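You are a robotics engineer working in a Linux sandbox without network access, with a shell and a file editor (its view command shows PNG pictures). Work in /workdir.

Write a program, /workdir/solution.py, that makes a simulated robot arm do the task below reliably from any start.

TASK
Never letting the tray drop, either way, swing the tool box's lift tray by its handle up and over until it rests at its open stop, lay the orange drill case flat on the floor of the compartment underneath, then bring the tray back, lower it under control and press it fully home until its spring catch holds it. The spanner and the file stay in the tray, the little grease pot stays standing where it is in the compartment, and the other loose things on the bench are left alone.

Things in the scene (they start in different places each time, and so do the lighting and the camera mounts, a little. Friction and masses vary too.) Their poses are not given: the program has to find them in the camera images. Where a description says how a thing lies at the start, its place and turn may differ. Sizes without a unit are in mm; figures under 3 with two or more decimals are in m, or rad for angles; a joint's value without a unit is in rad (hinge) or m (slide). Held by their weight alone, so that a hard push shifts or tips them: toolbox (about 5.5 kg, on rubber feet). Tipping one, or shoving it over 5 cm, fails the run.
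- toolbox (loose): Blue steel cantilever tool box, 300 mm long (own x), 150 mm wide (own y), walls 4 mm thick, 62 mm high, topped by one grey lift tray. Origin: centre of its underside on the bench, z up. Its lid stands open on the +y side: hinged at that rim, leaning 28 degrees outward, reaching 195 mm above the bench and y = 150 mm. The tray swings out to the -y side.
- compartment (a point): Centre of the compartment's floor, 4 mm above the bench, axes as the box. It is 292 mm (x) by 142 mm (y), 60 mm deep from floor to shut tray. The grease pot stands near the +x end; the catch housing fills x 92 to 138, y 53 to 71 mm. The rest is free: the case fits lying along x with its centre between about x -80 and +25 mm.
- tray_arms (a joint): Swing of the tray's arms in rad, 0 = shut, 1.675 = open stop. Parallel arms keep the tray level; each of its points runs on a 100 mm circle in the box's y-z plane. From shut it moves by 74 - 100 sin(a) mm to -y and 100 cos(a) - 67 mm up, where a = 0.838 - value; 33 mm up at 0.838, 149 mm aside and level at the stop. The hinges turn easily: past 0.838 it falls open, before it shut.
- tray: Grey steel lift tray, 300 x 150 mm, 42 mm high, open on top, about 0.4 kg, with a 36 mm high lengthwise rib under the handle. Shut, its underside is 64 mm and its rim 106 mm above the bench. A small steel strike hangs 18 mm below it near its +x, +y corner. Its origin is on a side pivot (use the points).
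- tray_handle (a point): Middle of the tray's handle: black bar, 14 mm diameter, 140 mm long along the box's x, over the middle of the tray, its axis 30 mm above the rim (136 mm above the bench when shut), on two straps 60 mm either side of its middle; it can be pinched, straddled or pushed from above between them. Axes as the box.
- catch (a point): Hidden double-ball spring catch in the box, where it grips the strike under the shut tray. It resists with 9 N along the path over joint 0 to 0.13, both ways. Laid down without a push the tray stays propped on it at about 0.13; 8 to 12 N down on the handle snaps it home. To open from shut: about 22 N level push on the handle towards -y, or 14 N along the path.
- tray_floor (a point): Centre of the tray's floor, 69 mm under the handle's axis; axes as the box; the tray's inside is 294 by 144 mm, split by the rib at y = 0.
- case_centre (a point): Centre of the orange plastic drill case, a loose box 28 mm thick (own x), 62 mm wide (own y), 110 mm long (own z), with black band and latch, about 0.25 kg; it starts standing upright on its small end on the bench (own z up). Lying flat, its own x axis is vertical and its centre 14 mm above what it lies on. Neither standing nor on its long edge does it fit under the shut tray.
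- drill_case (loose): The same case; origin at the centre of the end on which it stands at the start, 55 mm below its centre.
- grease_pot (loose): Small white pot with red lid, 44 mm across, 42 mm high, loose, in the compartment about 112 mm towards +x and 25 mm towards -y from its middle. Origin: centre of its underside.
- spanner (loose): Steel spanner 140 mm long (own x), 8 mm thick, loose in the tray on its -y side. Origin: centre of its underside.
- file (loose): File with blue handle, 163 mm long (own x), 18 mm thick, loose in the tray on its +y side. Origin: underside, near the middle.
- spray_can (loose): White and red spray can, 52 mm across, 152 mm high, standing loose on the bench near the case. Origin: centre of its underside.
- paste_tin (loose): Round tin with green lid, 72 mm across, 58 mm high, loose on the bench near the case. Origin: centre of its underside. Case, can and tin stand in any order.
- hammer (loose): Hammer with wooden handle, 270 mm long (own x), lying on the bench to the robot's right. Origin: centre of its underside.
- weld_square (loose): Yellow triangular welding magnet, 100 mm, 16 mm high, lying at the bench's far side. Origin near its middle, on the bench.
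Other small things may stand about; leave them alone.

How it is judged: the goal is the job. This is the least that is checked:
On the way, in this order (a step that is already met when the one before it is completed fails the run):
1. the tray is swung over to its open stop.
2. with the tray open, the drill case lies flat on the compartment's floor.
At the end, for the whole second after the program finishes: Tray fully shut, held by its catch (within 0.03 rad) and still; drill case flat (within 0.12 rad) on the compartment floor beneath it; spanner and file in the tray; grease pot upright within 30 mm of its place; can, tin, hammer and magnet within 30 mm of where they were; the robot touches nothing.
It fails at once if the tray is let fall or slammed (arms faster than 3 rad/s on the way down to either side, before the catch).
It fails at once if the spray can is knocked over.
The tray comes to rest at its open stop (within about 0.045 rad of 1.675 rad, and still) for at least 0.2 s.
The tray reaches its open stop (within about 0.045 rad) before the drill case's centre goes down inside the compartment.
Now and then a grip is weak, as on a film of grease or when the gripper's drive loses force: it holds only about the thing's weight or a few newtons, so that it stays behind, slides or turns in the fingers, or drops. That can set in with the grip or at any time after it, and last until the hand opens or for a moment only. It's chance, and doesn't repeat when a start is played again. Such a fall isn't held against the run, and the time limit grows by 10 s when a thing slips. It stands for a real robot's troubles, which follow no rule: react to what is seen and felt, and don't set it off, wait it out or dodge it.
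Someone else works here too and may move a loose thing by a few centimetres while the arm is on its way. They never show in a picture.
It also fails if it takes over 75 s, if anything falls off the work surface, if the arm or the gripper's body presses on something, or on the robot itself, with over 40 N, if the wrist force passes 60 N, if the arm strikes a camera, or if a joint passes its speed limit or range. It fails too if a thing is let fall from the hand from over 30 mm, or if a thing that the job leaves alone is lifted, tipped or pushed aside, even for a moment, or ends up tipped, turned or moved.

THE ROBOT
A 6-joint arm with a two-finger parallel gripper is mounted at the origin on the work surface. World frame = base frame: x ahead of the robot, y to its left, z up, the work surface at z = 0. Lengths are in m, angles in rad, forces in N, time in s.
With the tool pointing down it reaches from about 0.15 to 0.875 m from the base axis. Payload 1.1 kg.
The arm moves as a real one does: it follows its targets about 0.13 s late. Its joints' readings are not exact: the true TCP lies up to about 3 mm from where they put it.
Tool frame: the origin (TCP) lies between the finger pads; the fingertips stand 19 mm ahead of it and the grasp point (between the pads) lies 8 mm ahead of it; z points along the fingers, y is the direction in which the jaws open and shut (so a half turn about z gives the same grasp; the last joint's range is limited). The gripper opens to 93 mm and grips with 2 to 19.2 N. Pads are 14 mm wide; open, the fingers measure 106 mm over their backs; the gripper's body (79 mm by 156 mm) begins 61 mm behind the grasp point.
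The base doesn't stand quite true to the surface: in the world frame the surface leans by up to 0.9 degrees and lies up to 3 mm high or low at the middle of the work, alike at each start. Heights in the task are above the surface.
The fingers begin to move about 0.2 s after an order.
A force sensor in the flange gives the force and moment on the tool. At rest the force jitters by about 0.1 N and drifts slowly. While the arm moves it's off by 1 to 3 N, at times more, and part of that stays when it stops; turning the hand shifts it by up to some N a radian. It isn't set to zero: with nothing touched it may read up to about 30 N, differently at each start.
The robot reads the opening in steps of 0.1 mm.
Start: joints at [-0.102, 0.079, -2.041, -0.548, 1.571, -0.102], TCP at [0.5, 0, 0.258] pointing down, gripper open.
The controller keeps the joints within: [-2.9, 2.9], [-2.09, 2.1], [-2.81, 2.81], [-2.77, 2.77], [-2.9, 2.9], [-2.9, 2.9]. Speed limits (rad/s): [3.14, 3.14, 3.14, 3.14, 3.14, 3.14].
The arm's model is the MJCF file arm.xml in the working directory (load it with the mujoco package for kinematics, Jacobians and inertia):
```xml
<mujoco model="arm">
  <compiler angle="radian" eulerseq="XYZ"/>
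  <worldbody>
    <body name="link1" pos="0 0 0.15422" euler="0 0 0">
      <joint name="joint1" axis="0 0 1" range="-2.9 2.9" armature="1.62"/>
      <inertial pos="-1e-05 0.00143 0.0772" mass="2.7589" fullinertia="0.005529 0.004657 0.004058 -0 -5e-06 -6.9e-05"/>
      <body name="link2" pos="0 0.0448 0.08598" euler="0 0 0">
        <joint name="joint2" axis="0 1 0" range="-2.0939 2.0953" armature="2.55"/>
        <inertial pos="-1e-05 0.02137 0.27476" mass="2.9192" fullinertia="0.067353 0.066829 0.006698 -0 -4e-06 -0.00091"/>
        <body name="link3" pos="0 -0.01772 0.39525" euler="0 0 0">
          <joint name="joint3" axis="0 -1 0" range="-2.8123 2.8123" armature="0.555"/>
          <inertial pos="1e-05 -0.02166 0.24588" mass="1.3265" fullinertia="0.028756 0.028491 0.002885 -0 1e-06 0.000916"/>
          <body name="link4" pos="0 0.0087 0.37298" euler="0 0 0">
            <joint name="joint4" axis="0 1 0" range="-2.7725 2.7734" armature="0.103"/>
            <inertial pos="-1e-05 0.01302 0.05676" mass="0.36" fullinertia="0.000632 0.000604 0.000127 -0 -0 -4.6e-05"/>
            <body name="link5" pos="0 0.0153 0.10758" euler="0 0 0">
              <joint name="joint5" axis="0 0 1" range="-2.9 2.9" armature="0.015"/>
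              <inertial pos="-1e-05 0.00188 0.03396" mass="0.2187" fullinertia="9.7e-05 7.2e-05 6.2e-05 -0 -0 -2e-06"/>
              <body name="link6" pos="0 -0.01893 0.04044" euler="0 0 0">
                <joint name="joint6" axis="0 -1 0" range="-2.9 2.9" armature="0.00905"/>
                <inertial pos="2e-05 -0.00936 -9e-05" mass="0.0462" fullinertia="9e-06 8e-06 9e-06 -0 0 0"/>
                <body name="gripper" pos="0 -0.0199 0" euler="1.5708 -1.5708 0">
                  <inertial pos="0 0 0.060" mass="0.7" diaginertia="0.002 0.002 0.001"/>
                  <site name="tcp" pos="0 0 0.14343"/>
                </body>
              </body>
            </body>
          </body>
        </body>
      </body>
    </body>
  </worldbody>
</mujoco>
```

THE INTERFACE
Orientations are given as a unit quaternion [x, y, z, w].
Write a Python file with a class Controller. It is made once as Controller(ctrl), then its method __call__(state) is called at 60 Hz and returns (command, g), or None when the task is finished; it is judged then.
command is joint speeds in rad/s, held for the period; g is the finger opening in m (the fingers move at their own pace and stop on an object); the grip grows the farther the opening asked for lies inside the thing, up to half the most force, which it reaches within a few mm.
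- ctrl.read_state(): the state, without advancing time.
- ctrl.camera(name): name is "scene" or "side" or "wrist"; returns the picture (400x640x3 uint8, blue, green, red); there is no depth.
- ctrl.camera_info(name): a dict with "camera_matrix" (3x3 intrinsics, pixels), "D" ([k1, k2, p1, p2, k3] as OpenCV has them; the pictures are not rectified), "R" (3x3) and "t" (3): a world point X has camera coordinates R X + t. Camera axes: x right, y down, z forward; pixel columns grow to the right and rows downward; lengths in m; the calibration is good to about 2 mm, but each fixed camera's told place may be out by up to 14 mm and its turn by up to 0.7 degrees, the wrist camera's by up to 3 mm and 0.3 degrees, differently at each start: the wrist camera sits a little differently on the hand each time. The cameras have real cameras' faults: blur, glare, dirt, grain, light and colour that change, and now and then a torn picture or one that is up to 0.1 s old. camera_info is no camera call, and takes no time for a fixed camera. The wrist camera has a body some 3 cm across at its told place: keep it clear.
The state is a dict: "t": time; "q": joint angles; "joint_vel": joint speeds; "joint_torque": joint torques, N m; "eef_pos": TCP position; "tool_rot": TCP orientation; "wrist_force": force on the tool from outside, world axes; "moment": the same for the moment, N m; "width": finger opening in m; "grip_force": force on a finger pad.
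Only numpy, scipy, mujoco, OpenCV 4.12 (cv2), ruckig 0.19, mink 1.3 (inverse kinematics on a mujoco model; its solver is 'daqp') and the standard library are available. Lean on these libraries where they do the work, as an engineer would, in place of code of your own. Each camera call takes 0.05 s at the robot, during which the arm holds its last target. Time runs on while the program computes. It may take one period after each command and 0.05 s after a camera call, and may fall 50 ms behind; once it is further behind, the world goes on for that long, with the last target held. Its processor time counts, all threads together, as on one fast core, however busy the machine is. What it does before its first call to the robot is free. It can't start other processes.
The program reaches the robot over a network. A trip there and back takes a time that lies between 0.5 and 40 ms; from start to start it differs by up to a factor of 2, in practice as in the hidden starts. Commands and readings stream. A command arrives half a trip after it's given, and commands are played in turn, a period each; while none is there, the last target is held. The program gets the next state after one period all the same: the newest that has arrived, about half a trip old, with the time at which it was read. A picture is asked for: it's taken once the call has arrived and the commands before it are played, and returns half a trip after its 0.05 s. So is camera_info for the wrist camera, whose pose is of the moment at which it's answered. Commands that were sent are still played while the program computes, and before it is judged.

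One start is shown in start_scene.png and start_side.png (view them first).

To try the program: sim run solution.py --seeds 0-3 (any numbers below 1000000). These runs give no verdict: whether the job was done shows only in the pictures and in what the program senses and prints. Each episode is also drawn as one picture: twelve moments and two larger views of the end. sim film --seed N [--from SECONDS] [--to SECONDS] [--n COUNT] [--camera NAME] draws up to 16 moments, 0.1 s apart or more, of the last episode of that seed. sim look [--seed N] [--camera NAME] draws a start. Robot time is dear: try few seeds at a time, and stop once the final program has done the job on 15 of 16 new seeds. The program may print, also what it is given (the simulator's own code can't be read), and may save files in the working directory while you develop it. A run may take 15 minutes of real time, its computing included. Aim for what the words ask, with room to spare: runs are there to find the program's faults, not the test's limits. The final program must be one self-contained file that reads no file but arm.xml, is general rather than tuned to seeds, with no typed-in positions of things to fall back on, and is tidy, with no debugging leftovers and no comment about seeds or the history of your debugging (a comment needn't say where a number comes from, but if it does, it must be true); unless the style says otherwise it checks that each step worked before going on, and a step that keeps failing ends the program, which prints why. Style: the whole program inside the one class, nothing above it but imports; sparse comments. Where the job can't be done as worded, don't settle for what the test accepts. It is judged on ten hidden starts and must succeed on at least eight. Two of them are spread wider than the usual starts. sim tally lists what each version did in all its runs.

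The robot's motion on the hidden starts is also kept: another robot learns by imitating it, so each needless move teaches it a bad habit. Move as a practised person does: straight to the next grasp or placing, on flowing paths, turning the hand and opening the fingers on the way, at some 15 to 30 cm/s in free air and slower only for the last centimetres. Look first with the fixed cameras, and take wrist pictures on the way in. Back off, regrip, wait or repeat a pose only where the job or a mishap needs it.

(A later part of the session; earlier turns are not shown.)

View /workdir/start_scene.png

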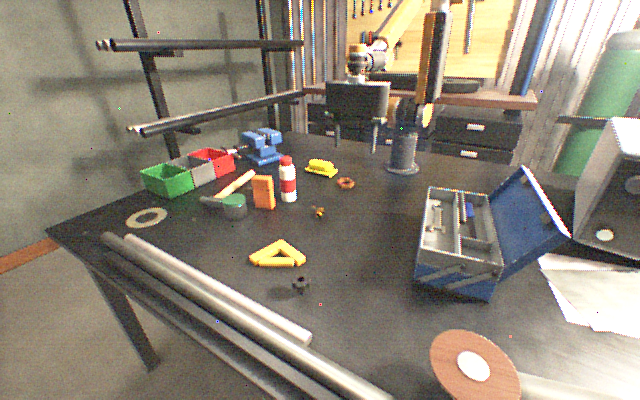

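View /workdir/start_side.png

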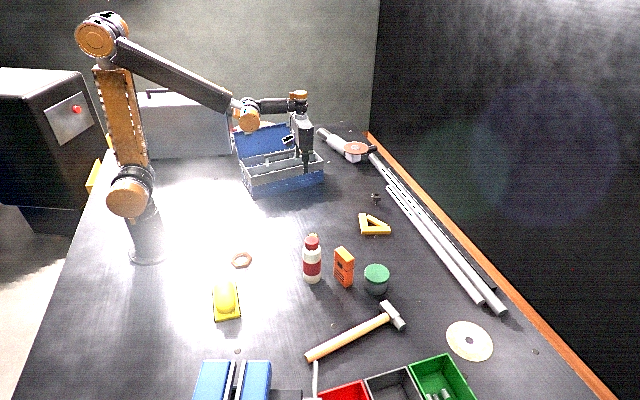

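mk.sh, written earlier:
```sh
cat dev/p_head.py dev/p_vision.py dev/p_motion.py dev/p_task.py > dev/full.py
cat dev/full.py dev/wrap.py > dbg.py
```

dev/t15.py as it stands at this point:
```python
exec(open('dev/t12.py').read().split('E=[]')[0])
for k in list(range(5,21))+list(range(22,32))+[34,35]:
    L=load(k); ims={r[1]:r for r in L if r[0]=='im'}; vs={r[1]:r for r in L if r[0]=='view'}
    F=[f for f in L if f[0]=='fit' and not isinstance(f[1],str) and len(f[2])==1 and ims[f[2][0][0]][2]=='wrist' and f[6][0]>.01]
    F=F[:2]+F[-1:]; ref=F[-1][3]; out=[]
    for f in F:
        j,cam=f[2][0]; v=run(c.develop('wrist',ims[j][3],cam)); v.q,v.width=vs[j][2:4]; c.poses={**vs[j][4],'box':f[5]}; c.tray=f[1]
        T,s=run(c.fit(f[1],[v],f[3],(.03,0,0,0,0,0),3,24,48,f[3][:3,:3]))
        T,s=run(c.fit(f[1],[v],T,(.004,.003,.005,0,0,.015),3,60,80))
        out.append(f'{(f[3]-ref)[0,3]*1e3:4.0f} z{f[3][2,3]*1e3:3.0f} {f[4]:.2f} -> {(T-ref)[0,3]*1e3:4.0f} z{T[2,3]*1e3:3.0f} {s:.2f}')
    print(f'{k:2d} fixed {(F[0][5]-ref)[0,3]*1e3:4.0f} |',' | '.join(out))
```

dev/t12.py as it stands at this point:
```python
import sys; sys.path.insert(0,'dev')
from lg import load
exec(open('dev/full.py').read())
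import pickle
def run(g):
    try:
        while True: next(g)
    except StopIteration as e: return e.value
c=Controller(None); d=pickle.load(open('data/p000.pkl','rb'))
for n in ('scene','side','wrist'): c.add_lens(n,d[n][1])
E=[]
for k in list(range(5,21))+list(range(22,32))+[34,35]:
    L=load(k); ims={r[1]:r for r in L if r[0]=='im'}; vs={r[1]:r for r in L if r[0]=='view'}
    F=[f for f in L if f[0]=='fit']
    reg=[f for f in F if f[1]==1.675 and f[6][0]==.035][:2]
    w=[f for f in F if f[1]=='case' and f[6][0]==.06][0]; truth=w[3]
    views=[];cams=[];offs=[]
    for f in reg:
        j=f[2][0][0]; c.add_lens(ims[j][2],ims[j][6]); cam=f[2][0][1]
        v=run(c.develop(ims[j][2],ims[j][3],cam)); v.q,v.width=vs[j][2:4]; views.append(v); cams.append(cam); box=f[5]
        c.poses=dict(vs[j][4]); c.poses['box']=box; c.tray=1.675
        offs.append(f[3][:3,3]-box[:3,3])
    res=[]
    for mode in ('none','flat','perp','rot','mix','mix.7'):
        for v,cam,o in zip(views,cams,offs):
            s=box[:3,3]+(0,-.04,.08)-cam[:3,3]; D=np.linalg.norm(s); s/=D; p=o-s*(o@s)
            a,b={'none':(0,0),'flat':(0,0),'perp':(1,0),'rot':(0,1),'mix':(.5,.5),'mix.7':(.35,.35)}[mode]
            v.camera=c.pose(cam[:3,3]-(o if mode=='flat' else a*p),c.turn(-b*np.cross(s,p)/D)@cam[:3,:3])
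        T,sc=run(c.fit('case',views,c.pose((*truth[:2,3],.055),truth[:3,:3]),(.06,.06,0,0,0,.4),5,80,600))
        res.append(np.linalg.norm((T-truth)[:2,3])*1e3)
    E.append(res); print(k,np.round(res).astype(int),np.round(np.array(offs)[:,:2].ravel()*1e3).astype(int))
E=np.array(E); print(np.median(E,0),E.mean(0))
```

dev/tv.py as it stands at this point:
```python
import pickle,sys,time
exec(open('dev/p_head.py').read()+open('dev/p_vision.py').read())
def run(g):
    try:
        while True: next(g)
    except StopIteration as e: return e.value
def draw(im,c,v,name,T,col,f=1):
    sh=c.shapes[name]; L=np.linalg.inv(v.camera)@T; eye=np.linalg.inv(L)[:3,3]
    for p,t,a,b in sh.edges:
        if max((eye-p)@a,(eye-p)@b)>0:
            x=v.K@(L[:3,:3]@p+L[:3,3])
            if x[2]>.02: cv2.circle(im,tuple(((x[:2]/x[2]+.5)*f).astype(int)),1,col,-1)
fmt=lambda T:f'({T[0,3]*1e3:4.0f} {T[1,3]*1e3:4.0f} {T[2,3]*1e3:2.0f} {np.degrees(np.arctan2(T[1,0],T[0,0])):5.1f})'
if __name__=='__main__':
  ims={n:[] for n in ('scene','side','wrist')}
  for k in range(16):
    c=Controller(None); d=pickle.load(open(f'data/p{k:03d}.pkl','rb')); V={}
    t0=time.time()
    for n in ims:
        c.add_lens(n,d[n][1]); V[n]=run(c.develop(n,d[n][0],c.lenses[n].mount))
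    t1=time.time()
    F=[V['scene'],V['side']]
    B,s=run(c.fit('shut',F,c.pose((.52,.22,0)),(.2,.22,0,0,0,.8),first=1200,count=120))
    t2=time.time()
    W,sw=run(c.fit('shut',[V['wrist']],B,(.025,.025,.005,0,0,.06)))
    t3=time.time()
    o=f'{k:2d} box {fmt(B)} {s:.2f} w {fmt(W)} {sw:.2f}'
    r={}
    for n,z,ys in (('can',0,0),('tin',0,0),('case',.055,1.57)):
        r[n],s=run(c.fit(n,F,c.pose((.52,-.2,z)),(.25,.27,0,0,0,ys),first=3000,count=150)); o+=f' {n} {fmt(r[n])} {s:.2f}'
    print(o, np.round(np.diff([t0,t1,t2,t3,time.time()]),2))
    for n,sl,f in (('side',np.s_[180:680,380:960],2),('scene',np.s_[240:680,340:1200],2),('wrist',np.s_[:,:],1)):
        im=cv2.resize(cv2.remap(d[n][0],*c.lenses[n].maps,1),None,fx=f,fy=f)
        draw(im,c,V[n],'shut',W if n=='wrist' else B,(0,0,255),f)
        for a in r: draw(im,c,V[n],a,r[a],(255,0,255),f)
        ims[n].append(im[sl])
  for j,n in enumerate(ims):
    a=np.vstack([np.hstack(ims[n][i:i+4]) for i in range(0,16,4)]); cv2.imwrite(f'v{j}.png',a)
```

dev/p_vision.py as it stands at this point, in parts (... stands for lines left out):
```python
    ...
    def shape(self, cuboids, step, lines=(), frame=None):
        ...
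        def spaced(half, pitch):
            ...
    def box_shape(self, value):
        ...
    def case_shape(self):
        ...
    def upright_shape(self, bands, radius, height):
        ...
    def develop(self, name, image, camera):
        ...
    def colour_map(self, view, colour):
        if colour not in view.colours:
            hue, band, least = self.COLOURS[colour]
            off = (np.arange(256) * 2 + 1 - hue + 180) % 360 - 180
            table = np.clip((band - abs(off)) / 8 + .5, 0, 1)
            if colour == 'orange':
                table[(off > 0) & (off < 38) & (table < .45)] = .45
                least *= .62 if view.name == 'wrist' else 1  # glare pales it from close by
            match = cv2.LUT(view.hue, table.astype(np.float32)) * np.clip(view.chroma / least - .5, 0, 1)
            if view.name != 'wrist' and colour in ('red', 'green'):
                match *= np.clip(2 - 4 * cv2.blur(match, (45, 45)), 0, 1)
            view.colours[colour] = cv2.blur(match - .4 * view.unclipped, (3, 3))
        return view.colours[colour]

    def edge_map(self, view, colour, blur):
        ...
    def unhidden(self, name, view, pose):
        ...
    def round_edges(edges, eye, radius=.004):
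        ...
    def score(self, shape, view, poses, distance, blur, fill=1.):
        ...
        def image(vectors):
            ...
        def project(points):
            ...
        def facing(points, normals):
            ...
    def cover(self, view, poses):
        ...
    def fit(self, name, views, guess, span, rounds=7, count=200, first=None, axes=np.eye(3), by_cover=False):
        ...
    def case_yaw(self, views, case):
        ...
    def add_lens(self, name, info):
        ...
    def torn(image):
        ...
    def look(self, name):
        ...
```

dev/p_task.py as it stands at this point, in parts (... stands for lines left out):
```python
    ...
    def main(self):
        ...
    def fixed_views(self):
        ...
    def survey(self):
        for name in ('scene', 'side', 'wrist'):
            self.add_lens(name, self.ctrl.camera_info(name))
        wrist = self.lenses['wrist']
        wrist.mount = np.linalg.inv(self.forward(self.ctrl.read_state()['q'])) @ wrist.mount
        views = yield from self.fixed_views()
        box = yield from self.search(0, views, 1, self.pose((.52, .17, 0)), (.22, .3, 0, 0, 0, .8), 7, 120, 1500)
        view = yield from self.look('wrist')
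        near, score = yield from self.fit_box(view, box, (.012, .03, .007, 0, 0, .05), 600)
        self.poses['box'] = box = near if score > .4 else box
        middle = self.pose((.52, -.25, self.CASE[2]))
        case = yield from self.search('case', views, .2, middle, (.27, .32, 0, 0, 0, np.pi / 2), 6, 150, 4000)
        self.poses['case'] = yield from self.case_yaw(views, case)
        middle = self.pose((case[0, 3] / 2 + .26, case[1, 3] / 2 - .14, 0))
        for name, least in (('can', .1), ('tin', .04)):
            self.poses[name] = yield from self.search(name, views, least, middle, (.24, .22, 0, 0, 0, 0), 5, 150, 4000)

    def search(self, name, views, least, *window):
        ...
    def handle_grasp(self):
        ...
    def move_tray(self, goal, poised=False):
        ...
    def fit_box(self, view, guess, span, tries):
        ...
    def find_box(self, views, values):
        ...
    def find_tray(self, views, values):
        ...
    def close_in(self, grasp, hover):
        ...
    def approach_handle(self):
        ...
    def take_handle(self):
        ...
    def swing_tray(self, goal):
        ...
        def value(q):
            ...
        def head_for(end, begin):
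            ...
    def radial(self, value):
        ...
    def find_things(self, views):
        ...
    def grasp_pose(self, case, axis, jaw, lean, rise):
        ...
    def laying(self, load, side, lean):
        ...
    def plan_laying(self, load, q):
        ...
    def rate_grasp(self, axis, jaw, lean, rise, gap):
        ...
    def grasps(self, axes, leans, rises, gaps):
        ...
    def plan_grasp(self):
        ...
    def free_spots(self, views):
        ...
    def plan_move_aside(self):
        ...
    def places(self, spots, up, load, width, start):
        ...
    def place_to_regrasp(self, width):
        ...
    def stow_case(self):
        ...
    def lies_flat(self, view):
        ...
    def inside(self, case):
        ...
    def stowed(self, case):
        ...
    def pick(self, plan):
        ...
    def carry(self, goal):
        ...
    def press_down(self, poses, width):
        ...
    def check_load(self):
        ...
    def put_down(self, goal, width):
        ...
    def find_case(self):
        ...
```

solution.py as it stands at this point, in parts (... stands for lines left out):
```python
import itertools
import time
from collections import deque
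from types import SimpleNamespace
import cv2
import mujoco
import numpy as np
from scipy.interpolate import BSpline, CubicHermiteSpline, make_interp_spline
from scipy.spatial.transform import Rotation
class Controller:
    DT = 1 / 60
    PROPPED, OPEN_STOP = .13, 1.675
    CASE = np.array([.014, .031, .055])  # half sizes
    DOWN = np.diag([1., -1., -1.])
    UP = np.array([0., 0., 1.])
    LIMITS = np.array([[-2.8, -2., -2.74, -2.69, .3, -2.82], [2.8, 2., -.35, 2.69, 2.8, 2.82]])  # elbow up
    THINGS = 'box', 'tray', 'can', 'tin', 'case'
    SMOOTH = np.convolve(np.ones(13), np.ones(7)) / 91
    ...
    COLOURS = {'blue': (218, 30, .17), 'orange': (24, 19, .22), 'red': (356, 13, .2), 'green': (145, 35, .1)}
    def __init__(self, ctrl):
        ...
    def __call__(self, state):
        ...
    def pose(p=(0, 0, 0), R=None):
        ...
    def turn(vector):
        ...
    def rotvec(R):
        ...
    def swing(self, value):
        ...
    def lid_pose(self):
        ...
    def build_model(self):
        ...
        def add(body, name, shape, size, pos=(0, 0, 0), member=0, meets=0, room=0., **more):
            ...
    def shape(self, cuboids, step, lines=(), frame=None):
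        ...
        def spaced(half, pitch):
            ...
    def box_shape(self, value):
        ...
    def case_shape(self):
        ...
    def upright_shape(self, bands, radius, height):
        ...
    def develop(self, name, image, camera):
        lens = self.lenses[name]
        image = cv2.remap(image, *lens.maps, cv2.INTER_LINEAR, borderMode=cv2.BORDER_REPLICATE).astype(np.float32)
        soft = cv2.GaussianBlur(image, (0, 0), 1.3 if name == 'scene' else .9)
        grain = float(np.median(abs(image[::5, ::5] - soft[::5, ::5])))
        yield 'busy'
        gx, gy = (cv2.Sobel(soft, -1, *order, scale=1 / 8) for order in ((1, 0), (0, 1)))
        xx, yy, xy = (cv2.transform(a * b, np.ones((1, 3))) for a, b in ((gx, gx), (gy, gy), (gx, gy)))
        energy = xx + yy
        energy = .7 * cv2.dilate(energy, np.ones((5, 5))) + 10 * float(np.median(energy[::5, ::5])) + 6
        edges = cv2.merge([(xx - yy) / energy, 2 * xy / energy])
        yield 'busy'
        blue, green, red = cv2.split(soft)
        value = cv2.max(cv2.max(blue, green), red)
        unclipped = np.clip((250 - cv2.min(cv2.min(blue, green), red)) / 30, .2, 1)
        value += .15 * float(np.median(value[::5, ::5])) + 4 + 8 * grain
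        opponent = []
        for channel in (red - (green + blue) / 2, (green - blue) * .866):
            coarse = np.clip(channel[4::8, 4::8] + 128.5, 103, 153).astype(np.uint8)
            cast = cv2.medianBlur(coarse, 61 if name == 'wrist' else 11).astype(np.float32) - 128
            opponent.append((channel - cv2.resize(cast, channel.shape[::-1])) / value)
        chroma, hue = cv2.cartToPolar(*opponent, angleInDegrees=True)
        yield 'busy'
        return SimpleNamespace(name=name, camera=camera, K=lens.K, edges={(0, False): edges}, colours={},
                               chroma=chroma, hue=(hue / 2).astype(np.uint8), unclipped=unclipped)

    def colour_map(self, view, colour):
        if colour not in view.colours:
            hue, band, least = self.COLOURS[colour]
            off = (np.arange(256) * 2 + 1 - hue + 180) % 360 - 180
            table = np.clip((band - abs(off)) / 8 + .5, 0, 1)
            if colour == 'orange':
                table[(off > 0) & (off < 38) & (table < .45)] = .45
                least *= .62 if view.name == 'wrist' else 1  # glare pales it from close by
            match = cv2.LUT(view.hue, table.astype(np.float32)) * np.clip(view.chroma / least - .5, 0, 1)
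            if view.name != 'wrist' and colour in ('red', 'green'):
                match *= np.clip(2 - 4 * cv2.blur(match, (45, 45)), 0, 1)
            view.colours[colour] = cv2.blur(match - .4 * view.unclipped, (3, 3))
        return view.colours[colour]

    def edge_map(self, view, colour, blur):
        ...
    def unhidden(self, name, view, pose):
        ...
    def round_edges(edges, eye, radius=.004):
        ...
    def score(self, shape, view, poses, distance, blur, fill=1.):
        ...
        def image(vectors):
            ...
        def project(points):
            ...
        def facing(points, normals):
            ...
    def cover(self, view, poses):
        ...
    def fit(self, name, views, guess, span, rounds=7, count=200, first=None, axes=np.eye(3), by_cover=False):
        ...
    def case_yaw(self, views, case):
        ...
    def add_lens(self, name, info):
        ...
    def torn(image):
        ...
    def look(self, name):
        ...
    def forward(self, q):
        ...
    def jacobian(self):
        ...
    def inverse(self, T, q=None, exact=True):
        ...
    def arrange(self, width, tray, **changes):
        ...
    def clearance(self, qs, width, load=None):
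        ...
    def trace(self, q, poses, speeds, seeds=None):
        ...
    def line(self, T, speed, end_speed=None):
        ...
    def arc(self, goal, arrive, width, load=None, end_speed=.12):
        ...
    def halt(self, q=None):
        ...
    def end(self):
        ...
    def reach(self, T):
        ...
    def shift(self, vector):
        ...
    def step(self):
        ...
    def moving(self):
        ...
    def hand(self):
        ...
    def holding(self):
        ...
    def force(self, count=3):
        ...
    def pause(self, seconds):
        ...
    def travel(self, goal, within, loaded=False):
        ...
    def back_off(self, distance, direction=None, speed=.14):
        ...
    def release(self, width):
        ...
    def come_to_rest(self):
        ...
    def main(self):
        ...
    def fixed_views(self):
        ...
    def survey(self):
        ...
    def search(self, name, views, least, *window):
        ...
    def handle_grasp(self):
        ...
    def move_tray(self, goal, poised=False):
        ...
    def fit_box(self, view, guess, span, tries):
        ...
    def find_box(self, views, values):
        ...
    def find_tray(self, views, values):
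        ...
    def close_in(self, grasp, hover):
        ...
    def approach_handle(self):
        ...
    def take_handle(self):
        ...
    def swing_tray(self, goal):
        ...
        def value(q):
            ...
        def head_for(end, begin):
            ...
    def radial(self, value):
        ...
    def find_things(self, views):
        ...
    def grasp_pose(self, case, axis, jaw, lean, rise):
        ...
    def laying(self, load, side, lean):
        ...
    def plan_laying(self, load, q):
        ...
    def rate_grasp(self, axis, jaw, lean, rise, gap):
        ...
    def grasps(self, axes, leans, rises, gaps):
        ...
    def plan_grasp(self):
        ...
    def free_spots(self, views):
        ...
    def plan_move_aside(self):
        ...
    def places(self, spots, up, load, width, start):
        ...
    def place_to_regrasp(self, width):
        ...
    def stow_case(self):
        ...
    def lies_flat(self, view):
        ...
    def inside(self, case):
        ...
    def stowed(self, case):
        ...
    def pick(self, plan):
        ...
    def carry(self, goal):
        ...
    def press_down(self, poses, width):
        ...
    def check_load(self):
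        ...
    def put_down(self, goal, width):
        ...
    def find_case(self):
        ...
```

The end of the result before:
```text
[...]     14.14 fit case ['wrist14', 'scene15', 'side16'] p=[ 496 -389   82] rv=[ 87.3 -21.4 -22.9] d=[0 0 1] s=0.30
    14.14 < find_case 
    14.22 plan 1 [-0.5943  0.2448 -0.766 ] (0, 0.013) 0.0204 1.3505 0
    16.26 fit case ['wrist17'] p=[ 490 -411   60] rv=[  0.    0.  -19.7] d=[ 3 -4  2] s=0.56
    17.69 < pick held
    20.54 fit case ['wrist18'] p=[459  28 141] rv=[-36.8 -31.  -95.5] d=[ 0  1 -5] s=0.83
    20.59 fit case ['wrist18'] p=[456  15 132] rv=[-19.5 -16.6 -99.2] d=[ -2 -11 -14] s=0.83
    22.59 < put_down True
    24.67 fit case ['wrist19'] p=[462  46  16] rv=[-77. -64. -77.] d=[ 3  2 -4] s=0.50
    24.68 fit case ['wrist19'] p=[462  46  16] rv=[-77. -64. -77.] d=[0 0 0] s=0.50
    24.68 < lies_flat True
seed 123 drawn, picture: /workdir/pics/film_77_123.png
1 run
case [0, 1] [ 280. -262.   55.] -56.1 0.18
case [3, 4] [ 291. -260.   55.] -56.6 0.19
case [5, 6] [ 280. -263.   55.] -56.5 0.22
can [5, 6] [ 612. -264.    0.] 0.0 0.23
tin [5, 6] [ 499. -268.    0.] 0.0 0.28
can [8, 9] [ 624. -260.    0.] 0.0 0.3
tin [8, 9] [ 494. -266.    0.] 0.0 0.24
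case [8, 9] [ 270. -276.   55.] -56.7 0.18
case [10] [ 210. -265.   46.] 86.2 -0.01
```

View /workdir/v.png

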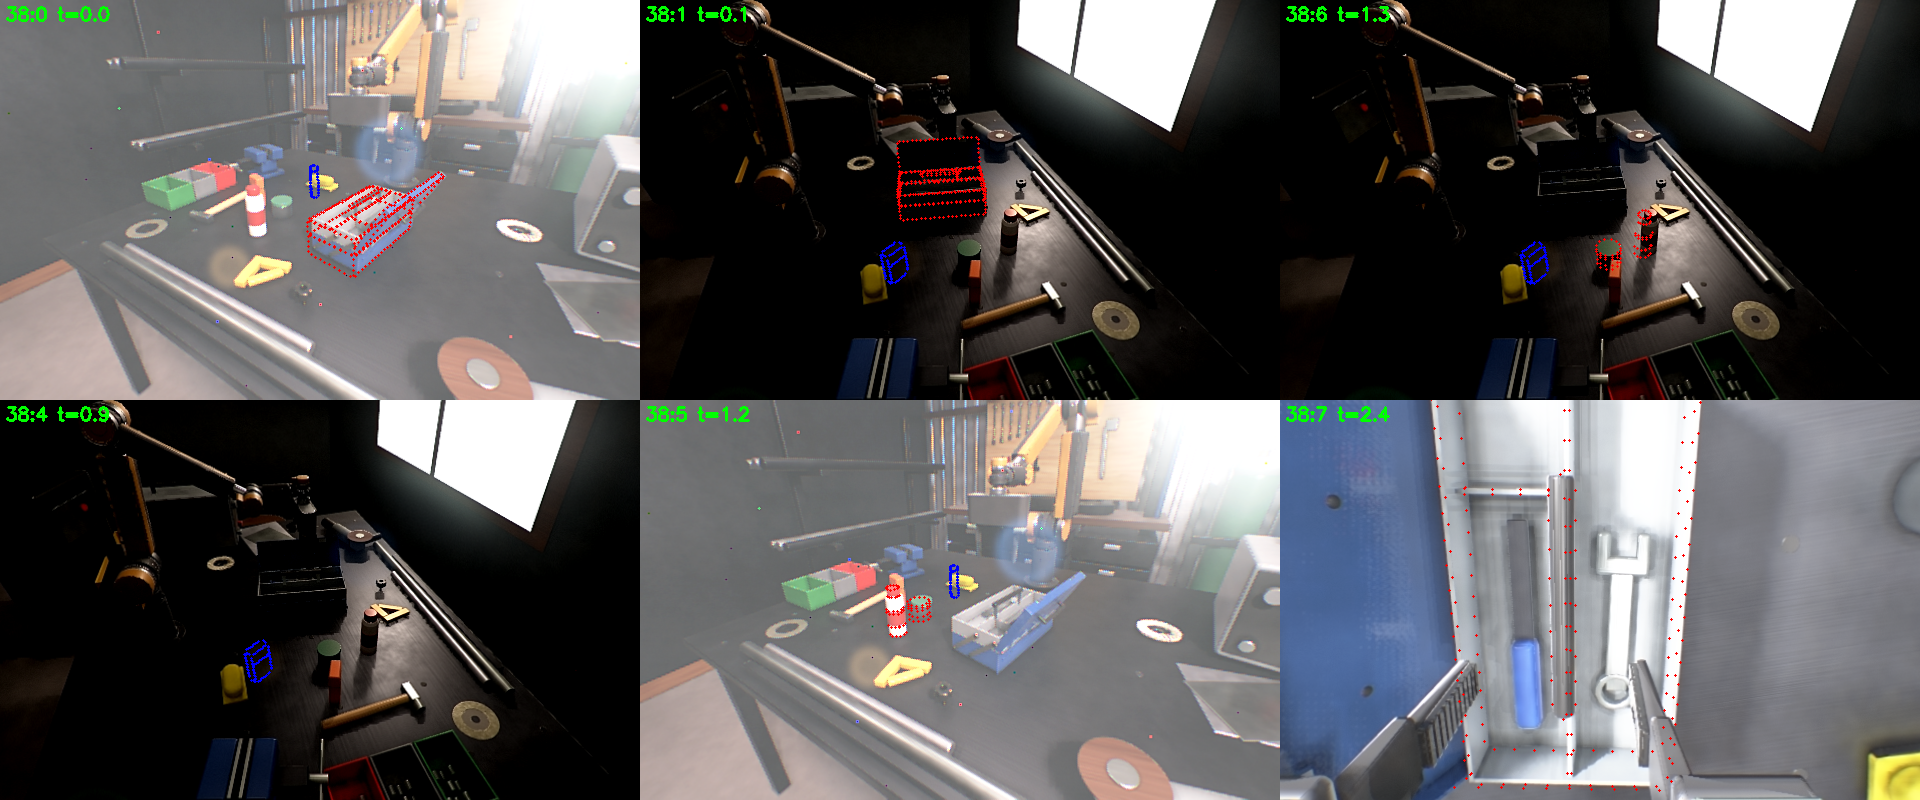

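```bash
cd /workdir && cat > dev/t20.py <<'E'
exec(open('dev/t12.py').read().split('E=[]')[0])
L=load(38); ims={r[1]:r for r in L if r[0]=='im'}; vs={r[1]:r for r in L if r[0]=='view'}
tiles=[]
for js in ((0,1),(3,4),(5,6)):
    V=[]
    for j in js:
        n=ims[j][2]; c.add_lens(n,ims[j][6]); v=run(c.develop(n,ims[j][3],ims[j][4])); v.q,v.width=vs[j][2:4]; V.append(v)
        if js[0]==0: tiles+= [np.clip(c.colour_map(v,'orange')+.4,0,1)*255, np.linalg.norm(v.edges[0,False],axis=2)*200]
    c.tray=0
    for can in (0,1):
        c.poses=dict(vs[7][4]); 
        if not can: c.poses={'box':c.poses['box']}
        for nm,G in (('true',c.pose((.49,-.40,.055),c.turn([0,0,-.35]))),('ghost',c.pose((.28,-.262,.055),c.turn([0,0,-1])))):
            print(js,'can' if can else '   ',nm,[round(run(c.fit('case',W,G,(.025,.025,0,0,0,.4),5,60,200))[1],2) for W in (V,V[:1],V[1:])])
    for W in (V[:1],V[1:]):
        T,s=run(c.fit('case',W,c.pose((.52,-.25,.055)),(.27,.32,0,0,0,np.pi/2),6,150,4000)); print('   single',np.round(T[:2,3],3),round(s,2))
cv2.imwrite('v.png',np.vstack([np.hstack(tiles[:2]),np.hstack(tiles[2:])]))
E
OPENBLAS_NUM_THREADS=1 python dev/t20.py
```

View /workdir/v.png

```text
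(0, 1)     true [np.float64(0.21), np.float64(0.13), np.float64(0.21)]
(0, 1)     ghost [np.float64(0.16), np.float64(-0.03), np.float64(0.22)]
(0, 1) can true [np.float64(0.22), np.float64(0.16), np.float64(0.21)]
(0, 1) can ghost [np.float64(0.16), np.float64(-0.03), np.float64(0.22)]
   single [ 0.448 -0.408] 0.18
   single [ 0.294 -0.257] 0.23
(3, 4)     true [np.float64(0.21), np.float64(0.13), np.float64(0.22)]
(3, 4)     ghost [np.float64(0.16), np.float64(-0.03), np.float64(0.23)]
(3, 4) can true [np.float64(0.22), np.float64(0.16), np.float64(0.22)]
(3, 4) can ghost [np.float64(0.16), np.float64(-0.03), np.float64(0.23)]
   single [ 0.448 -0.408] 0.18
   single [ 0.293 -0.261] 0.25
(5, 6)     true [np.float64(0.21), np.float64(0.13), np.float64(0.22)]
(5, 6)     ghost [np.float64(0.19), np.float64(-0.03), np.float64(0.25)]
(5, 6) can true [np.float64(0.23), np.float64(0.16), np.float64(0.22)]
(5, 6) can ghost [np.float64(0.19), np.float64(-0.03), np.float64(0.24)]
   single [ 0.448 -0.408] 0.18
   single [ 0.279 -0.264] 0.26
[ WARN:0@1.734] global loadsave.cpp:1063 imwrite_ Unsupported depth image for selected encoder is fallbacked to CV_8U.
```

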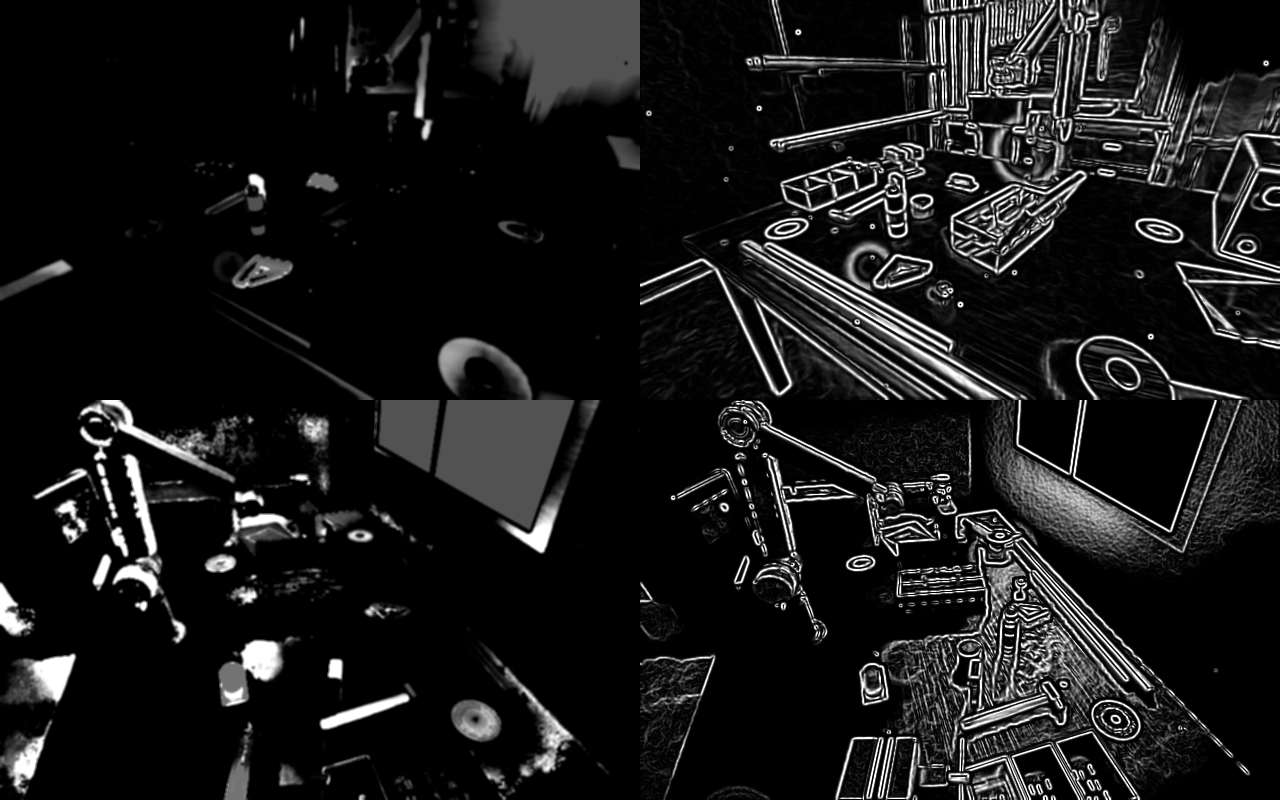

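```bash
cd /workdir && cat > dev/t21.py <<'E'
exec(open('dev/t12.py').read().split('E=[]')[0])
L=load(38); ims={r[1]:r for r in L if r[0]=='im'}; c.add_lens('side',ims[1][6]); im=cv2.remap(ims[1][3],*c.lenses['side'].maps,1)
print('ghost',im[250:270,250:275].mean((0,1)),'top',im[263:273,331:339].mean((0,1)),'side',im[283:298,332:338].mean((0,1)))
src=open('dev/full.py').read(); rows={}
variants={'old':src,
 'f14':src.replace("+ 4 + 8 * grain","+ 14 + 8 * grain"),
 'max30':src.replace("        value += .15 * float(np.median(value[::5, ::5])) + 4 + 8 * grain","        value = cv2.max(value + (.15 * float(np.median(value[::5, ::5])) + 4 + 8 * grain), 36.)"),
 'max50':src.replace("        value += .15 * float(np.median(value[::5, ::5])) + 4 + 8 * grain","        value = cv2.max(value + (.15 * float(np.median(value[::5, ::5])) + 4 + 8 * grain), 50.)")}
variants['max50red']=variants['max50'].replace("                least *= .62","                table[(off < 0) & (off > -25) & (table < .45)] = .45\n                least *= .62")
print(list(variants))
for k in list(range(5,21))+list(range(22,32))+[34,35,36,38]:
    L=load(k); ims={r[1]:r for r in L if r[0]=='im'}; vs={r[1]:r for r in L if r[0]=='view'}; F=[f for f in L if f[0]=='fit']
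    truth=[f for f in F if f[1]=='case' and f[6][0]==.06 and f[4]>.2][0][3]; box=F[0][3]
    refs={n:[f for f in F if f[1]==n and f[6][0]==.07][0][3] for n in ('can','tin')}; out=[]
    for name,s in variants.items():
        g={}; exec(s,g); cc=rows.setdefault(name,None) or g['Controller'](None); rows[name]=cc; V=[]
        for j in (0,1):
            n=ims[j][2]; cc.add_lens(n,ims[j][6]); v=run(cc.develop(n,ims[j][3],ims[j][4])); v.q,v.width=vs[j][2:4]; V.append(v)
        cc.poses={'box':box}; cc.tray=0
        B,sb=run(cc.fit(0,V,cc.pose((.52,.17,0)),(.22,.3,0,0,0,.8),7,120,1500))
        T,s1=run(cc.fit('case',V,cc.pose((.52,-.25,.055)),(.27,.32,0,0,0,np.pi/2),6,150,4000)); cc.poses['case']=T
        bad=lambda A,B_:'!' if np.linalg.norm((A-B_)[:2,3])>.06 else ' '
        e=f'{sb:.1f}{bad(B,box)} {s1:.2f}{bad(T,truth)}'
        for n in ('can','tin'):
            U,s2=run(cc.fit(n,V,cc.pose((T[0,3]/2+.26,T[1,3]/2-.14,0)),(.24,.22,0,0,0,0),5,150,4000)); cc.poses[n]=U; e+=f'{s2:.2f}{bad(U,refs[n])}'
        out.append(e)
    print(f'{k:2d}','| '.join(out))
E
OPENBLAS_NUM_THREADS=1 python dev/t21.py
```

```text
ghost [ 2.278  8.76  16.558] top [ 32.7625  73.2375 176.0875] side [ 0.          0.         19.46666667]
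['old', 'f14', 'max30', 'max50', 'max50red']
 5 2.2! 0.29 0.18!0.18!| 2.2! 0.29 0.18!0.18!| 2.2! 0.29 0.18!0.18!| 2.2! 0.29 0.18!0.18!| 2.2! 0.29 0.15 0.17!
 6 4.2  0.47 0.43 0.33 | 4.1  0.47 0.43 0.33 | 4.2  0.47 0.43 0.33 | 4.2  0.47 0.43 0.33 | 4.2  0.50 0.43 0.33 
 7 3.0  0.47 0.27 0.43 | 2.9  0.47 0.26 0.43 | 3.0  0.46 0.26 0.42 | 3.0  0.46 0.26 0.42 | 3.0  0.50 0.26 0.42 
 8 3.6  0.47 0.27 0.20 | 3.6  0.47 0.27 0.20 | 3.6  0.47 0.27 0.20 | 3.6  0.47 0.27 0.20 | 3.6  0.47 0.27 0.20 
 9 4.5  1.01 0.43 0.34 | 4.4  1.01 0.43 0.34 | 4.5  1.01 0.43 0.34 | 4.5  1.01 0.43 0.34 | 4.5  1.01 0.43 0.34 
10 3.2  0.72 0.31 0.27 | 3.1  0.71 0.30 0.28 | 3.1  0.72 0.31 0.27 | 3.0  0.72 0.31 0.28 | 3.0  0.72 0.31 0.28 
11 3.9  0.66 0.29 0.34 | 3.9  0.64 0.28 0.34 | 3.9  0.66 0.29 0.34 | 3.9  0.66 0.29 0.34 | 3.9  0.66 0.29 0.34 
12 4.5  0.69 0.31 0.20 | 4.5  0.69 0.31 0.20 | 4.5  0.69 0.31 0.20 | 4.5  0.69 0.31 0.20 | 4.5  0.69 0.31 0.20 
13 3.4  0.61 0.37 0.25 | 3.4  0.60 0.37 0.25 | 3.4  0.61 0.37 0.25 | 3.4  0.61 0.37 0.25 | 3.4  0.61 0.37 0.25 
14 5.0  0.73 0.39 0.26 | 4.9  0.72 0.39 0.26 | 5.0  0.73 0.39 0.26 | 5.0  0.73 0.39 0.26 | 5.0  0.73 0.39 0.26 
15 5.1  0.47 0.46 0.38 | 5.1  0.45 0.46 0.38 | 5.2  0.47 0.46 0.38 | 5.2  0.46 0.46 0.38 | 5.2  0.50 0.46 0.38 
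16 3.0  0.41 0.26 0.15 | 3.0  0.41 0.26 0.15 | 3.0  0.41 0.26 0.15 | 3.0  0.41 0.26 0.15 | 3.0  0.41 0.26 0.15 
17 4.1  0.51 0.41 0.20 | 4.1  0.51 0.40 0.19 | 4.1  0.51 0.41 0.20 | 4.1  0.51 0.41 0.20 | 4.1  0.53 0.41 0.20 
18 3.3  0.54 0.36 0.21 | 3.3  0.53 0.36 0.21 | 3.3  0.54 0.36 0.21 | 3.3  0.54 0.36 0.21 | 3.3  0.54 0.36 0.21 
19 3.1  0.48 0.22 0.23 | 3.1  0.47 0.22 0.22 | 3.1  0.48 0.22 0.23 | 3.1  0.48 0.22 0.23 | 3.1  0.48 0.22 0.23 
20 3.8  0.41 0.40 0.30 | 3.7  0.40 0.39 0.30 | 3.8  0.41 0.40 0.30 | 3.8  0.41 0.40 0.30 | 3.8  0.42 0.40 0.30 
22 3.6  0.46 0.47 0.30 | 3.5  0.46 0.46 0.30 | 3.5  0.46 0.47 0.30 | 3.3  0.46 0.47 0.30 | 3.3  0.48 0.47 0.30 
23 3.9  0.59 0.33 0.32 | 3.9  0.56 0.33 0.32 | 3.9  0.59 0.33 0.32 | 3.9  0.59 0.33 0.32 | 3.9  0.59 0.33 0.32 
24 4.9  0.57 0.40 0.35 | 4.8  0.57 0.40 0.35 | 4.9  0.57 0.40 0.35 | 4.9  0.57 0.40 0.35 | 4.9  0.57 0.40 0.35 
25 4.9  0.78 0.41 0.42 | 4.8  0.78 0.41 0.42 | 4.9  0.78 0.41 0.42 | 4.9  0.78 0.41 0.42 | 4.9  0.78 0.41 0.42 
26 4.3  0.73 0.33 0.36 | 4.3  0.79 0.33 0.36 | 4.3  0.73 0.33 0.36 | 4.3  0.73 0.33 0.36 | 4.3  0.73 0.33 0.36 
27 3.6  0.61 0.38 0.44 | 3.5  0.60 0.38 0.44 | 3.6  0.61 0.38 0.44 | 3.6  0.61 0.38 0.44 | 3.6  0.61 0.38 0.44 
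28 1.5  0.57 0.40 0.27 | 1.4  0.56 0.39 0.28 | 1.3  0.57 0.39 0.28 | 1.2  0.56 0.38 0.28 | 1.2  0.57 0.38 0.28 
29 3.4  0.27 0.40 0.28 | 3.3  0.26 0.40 0.28 | 3.1  0.27 0.41 0.28 | 3.0  0.26 0.41 0.28 | 3.0  0.29 0.41 0.28 
30 3.1  0.39 0.23 0.16 | 3.0  0.38 0.23 0.16 | 3.1  0.39 0.23 0.16 | 3.1  0.39 0.23 0.16 | 3.1  0.40 0.23 0.16 
31 4.3  0.47 0.33 0.34 | 4.2  0.41 0.33 0.33 | 4.3  0.47 0.33 0.34 | 4.2  0.47 0.33 0.34 | 4.2  0.48 0.33 0.34 
34 2.2  0.30!0.19 0.21 | 2.1  0.31!0.18 0.21 | 2.2  0.30!0.17 0.21 | 2.2  0.30!0.17 0.21 | 2.2  0.32 0.16 0.22 
35 4.2  0.61 0.23 0.20 | 4.1  0.60 0.23 0.20 | 4.2  0.61 0.23 0.20 | 4.2  0.61 0.23 0.20 | 4.2  0.61 0.23 0.20 
36 3.5  0.55 0.32 0.29 | 3.5  0.55 0.32 0.29 | 3.5  0.55 0.32 0.29 | 3.5  0.55 0.32 0.29 | 3.5  0.55 0.32 0.29 
38 2.6  0.18!0.23 0.27 | 2.4  0.22 0.21 0.26 | 2.3  0.22 0.21 0.26 | 2.3  0.22 0.21 0.26 | 2.3  0.25 0.22 0.26
```

```bash
cd /workdir && python - <<'E'
def sub(path, a, b):
    s = open(path).read()
    assert s.count(a) == 1, (path, a, s.count(a))
    open(path, 'w').write(s.replace(a, b))
V='dev/p_vision.py'
sub(V,"        value += .15 * float(np.median(value[::5, ::5])) + 4 + 8 * grain","        value = np.maximum(value + (.15 * float(np.median(value[::5, ::5])) + 4 + 8 * grain), 36)")
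sub(V,'''                table[(off > 0) & (off < 38) & (table < .45)] = .45
                least *= .62 if view.name == 'wrist' else 1  # glare pales it from close by
''','''                # Bright light turns it yellow, deep shade red, and glare from close by pales it.
                table[(off > (0 if view.name == 'wrist' else -25)) & (off < 38) & (table < .45)] = .45
                least *= .62 if view.name == 'wrist' else 1
''')
sub('dev/p_task.py',"self.search(0, views, 1, ","self.search(0, views, .8, ")
sub('dev/p_task.py',"self.search('case', views, .2, ","self.search('case', views, .17, ")
E
sh dev/mk.sh
cat > dev/t22.py <<'E'
exec(open('dev/t12.py').read().split('E=[]')[0])
from multiprocessing import Pool
def one(k):
    L=load(k); ims={r[1]:r for r in L if r[0]=='im'}; vs={r[1]:r for r in L if r[0]=='view'}; F=[f for f in L if f[0]=='fit']
    truth=[f for f in F if f[1]=='case' and f[6][0]==.06 and f[4]>.2][0][3]; box=F[0][3]
    refs={n:[f for f in F if f[1]==n and f[6][0]==.07][0][3] for n in ('can','tin')}; V=[]; out=[]
    for j in (0,1):
        n=ims[j][2]; c.add_lens(n,ims[j][6]); v=run(c.develop(n,ims[j][3],ims[j][4])); v.q,v.width=vs[j][2:4]; V.append(v)
    c.rng=np.random.default_rng(k)
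    for rep in range(8):
        c.poses={}; c.tray=0; t=time.process_time()
        B,sb=run(c.fit(0,V,c.pose((.52,.17,0)),(.22,.3,0,0,0,.8),*eval(sys.argv[1]))); c.poses={'box':box}; t=time.process_time()-t
        T,s1=run(c.fit('case',V,c.pose((.52,-.25,.055)),(.27,.32,0,0,0,np.pi/2),*eval(sys.argv[2]))); c.poses['case']=T
        R=[('box',B,box,sb),('case',T,truth,s1)]
        for n in ('can','tin'):
            U,s2=run(c.fit(n,V,c.pose((T[0,3]/2+.26,T[1,3]/2-.14,0)),(.24,.22,0,0,0,0),5,150,4000)); c.poses[n]=U; R.append((n,U,refs[n],s2))
        out+=[f'{n} {np.round((A-G)[:2,3]*1e3)} {np.degrees(c.rotvec(A[:3,:3]@G[:3,:3].T)[2]):.0f} s={s:.2f}' for n,A,G,s in R if np.linalg.norm((A-G)[:2,3])>(.025 if n=='box' else .07)]
    return k,out,t
with Pool(6) as p:
    for k,out,t in p.map(one,list(range(5,21))+list(range(22,32))+[34,35,36,38]):
        if out: print(k,out)
print(t)
E
nproc; OPENBLAS_NUM_THREADS=1 python dev/t22.py 7,120,1500 6,150,4000
```

```text
4
5 ['can [-62. 101.] 0 s=0.18', 'can [-62. 101.] 0 s=0.18', 'tin [  88. -120.] 0 s=0.18', 'can [-62. 101.] 0 s=0.18', 'tin [  88. -120.] 0 s=0.18', 'can [-62. 101.] 0 s=0.18', 'tin [  89. -120.] 0 s=0.18', 'box [ -3. 131.] 2 s=2.22', 'can [-62. 101.] 0 s=0.18', 'can [-62. 101.] 0 s=0.18', 'tin [  88. -120.] 0 s=0.18', 'box [ -4. 127.] 0 s=2.19', 'can [-62. 101.] 0 s=0.18', 'tin [  88. -120.] 0 s=0.18', 'can [-62. 101.] 0 s=0.18', 'tin [  88. -120.] 0 s=0.18']
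34 ['case [38. 61.] 9 s=0.30', 'case [38. 60.] 7 s=0.30', 'case [36. 61.] 12 s=0.31']
0.09709904800000047
```

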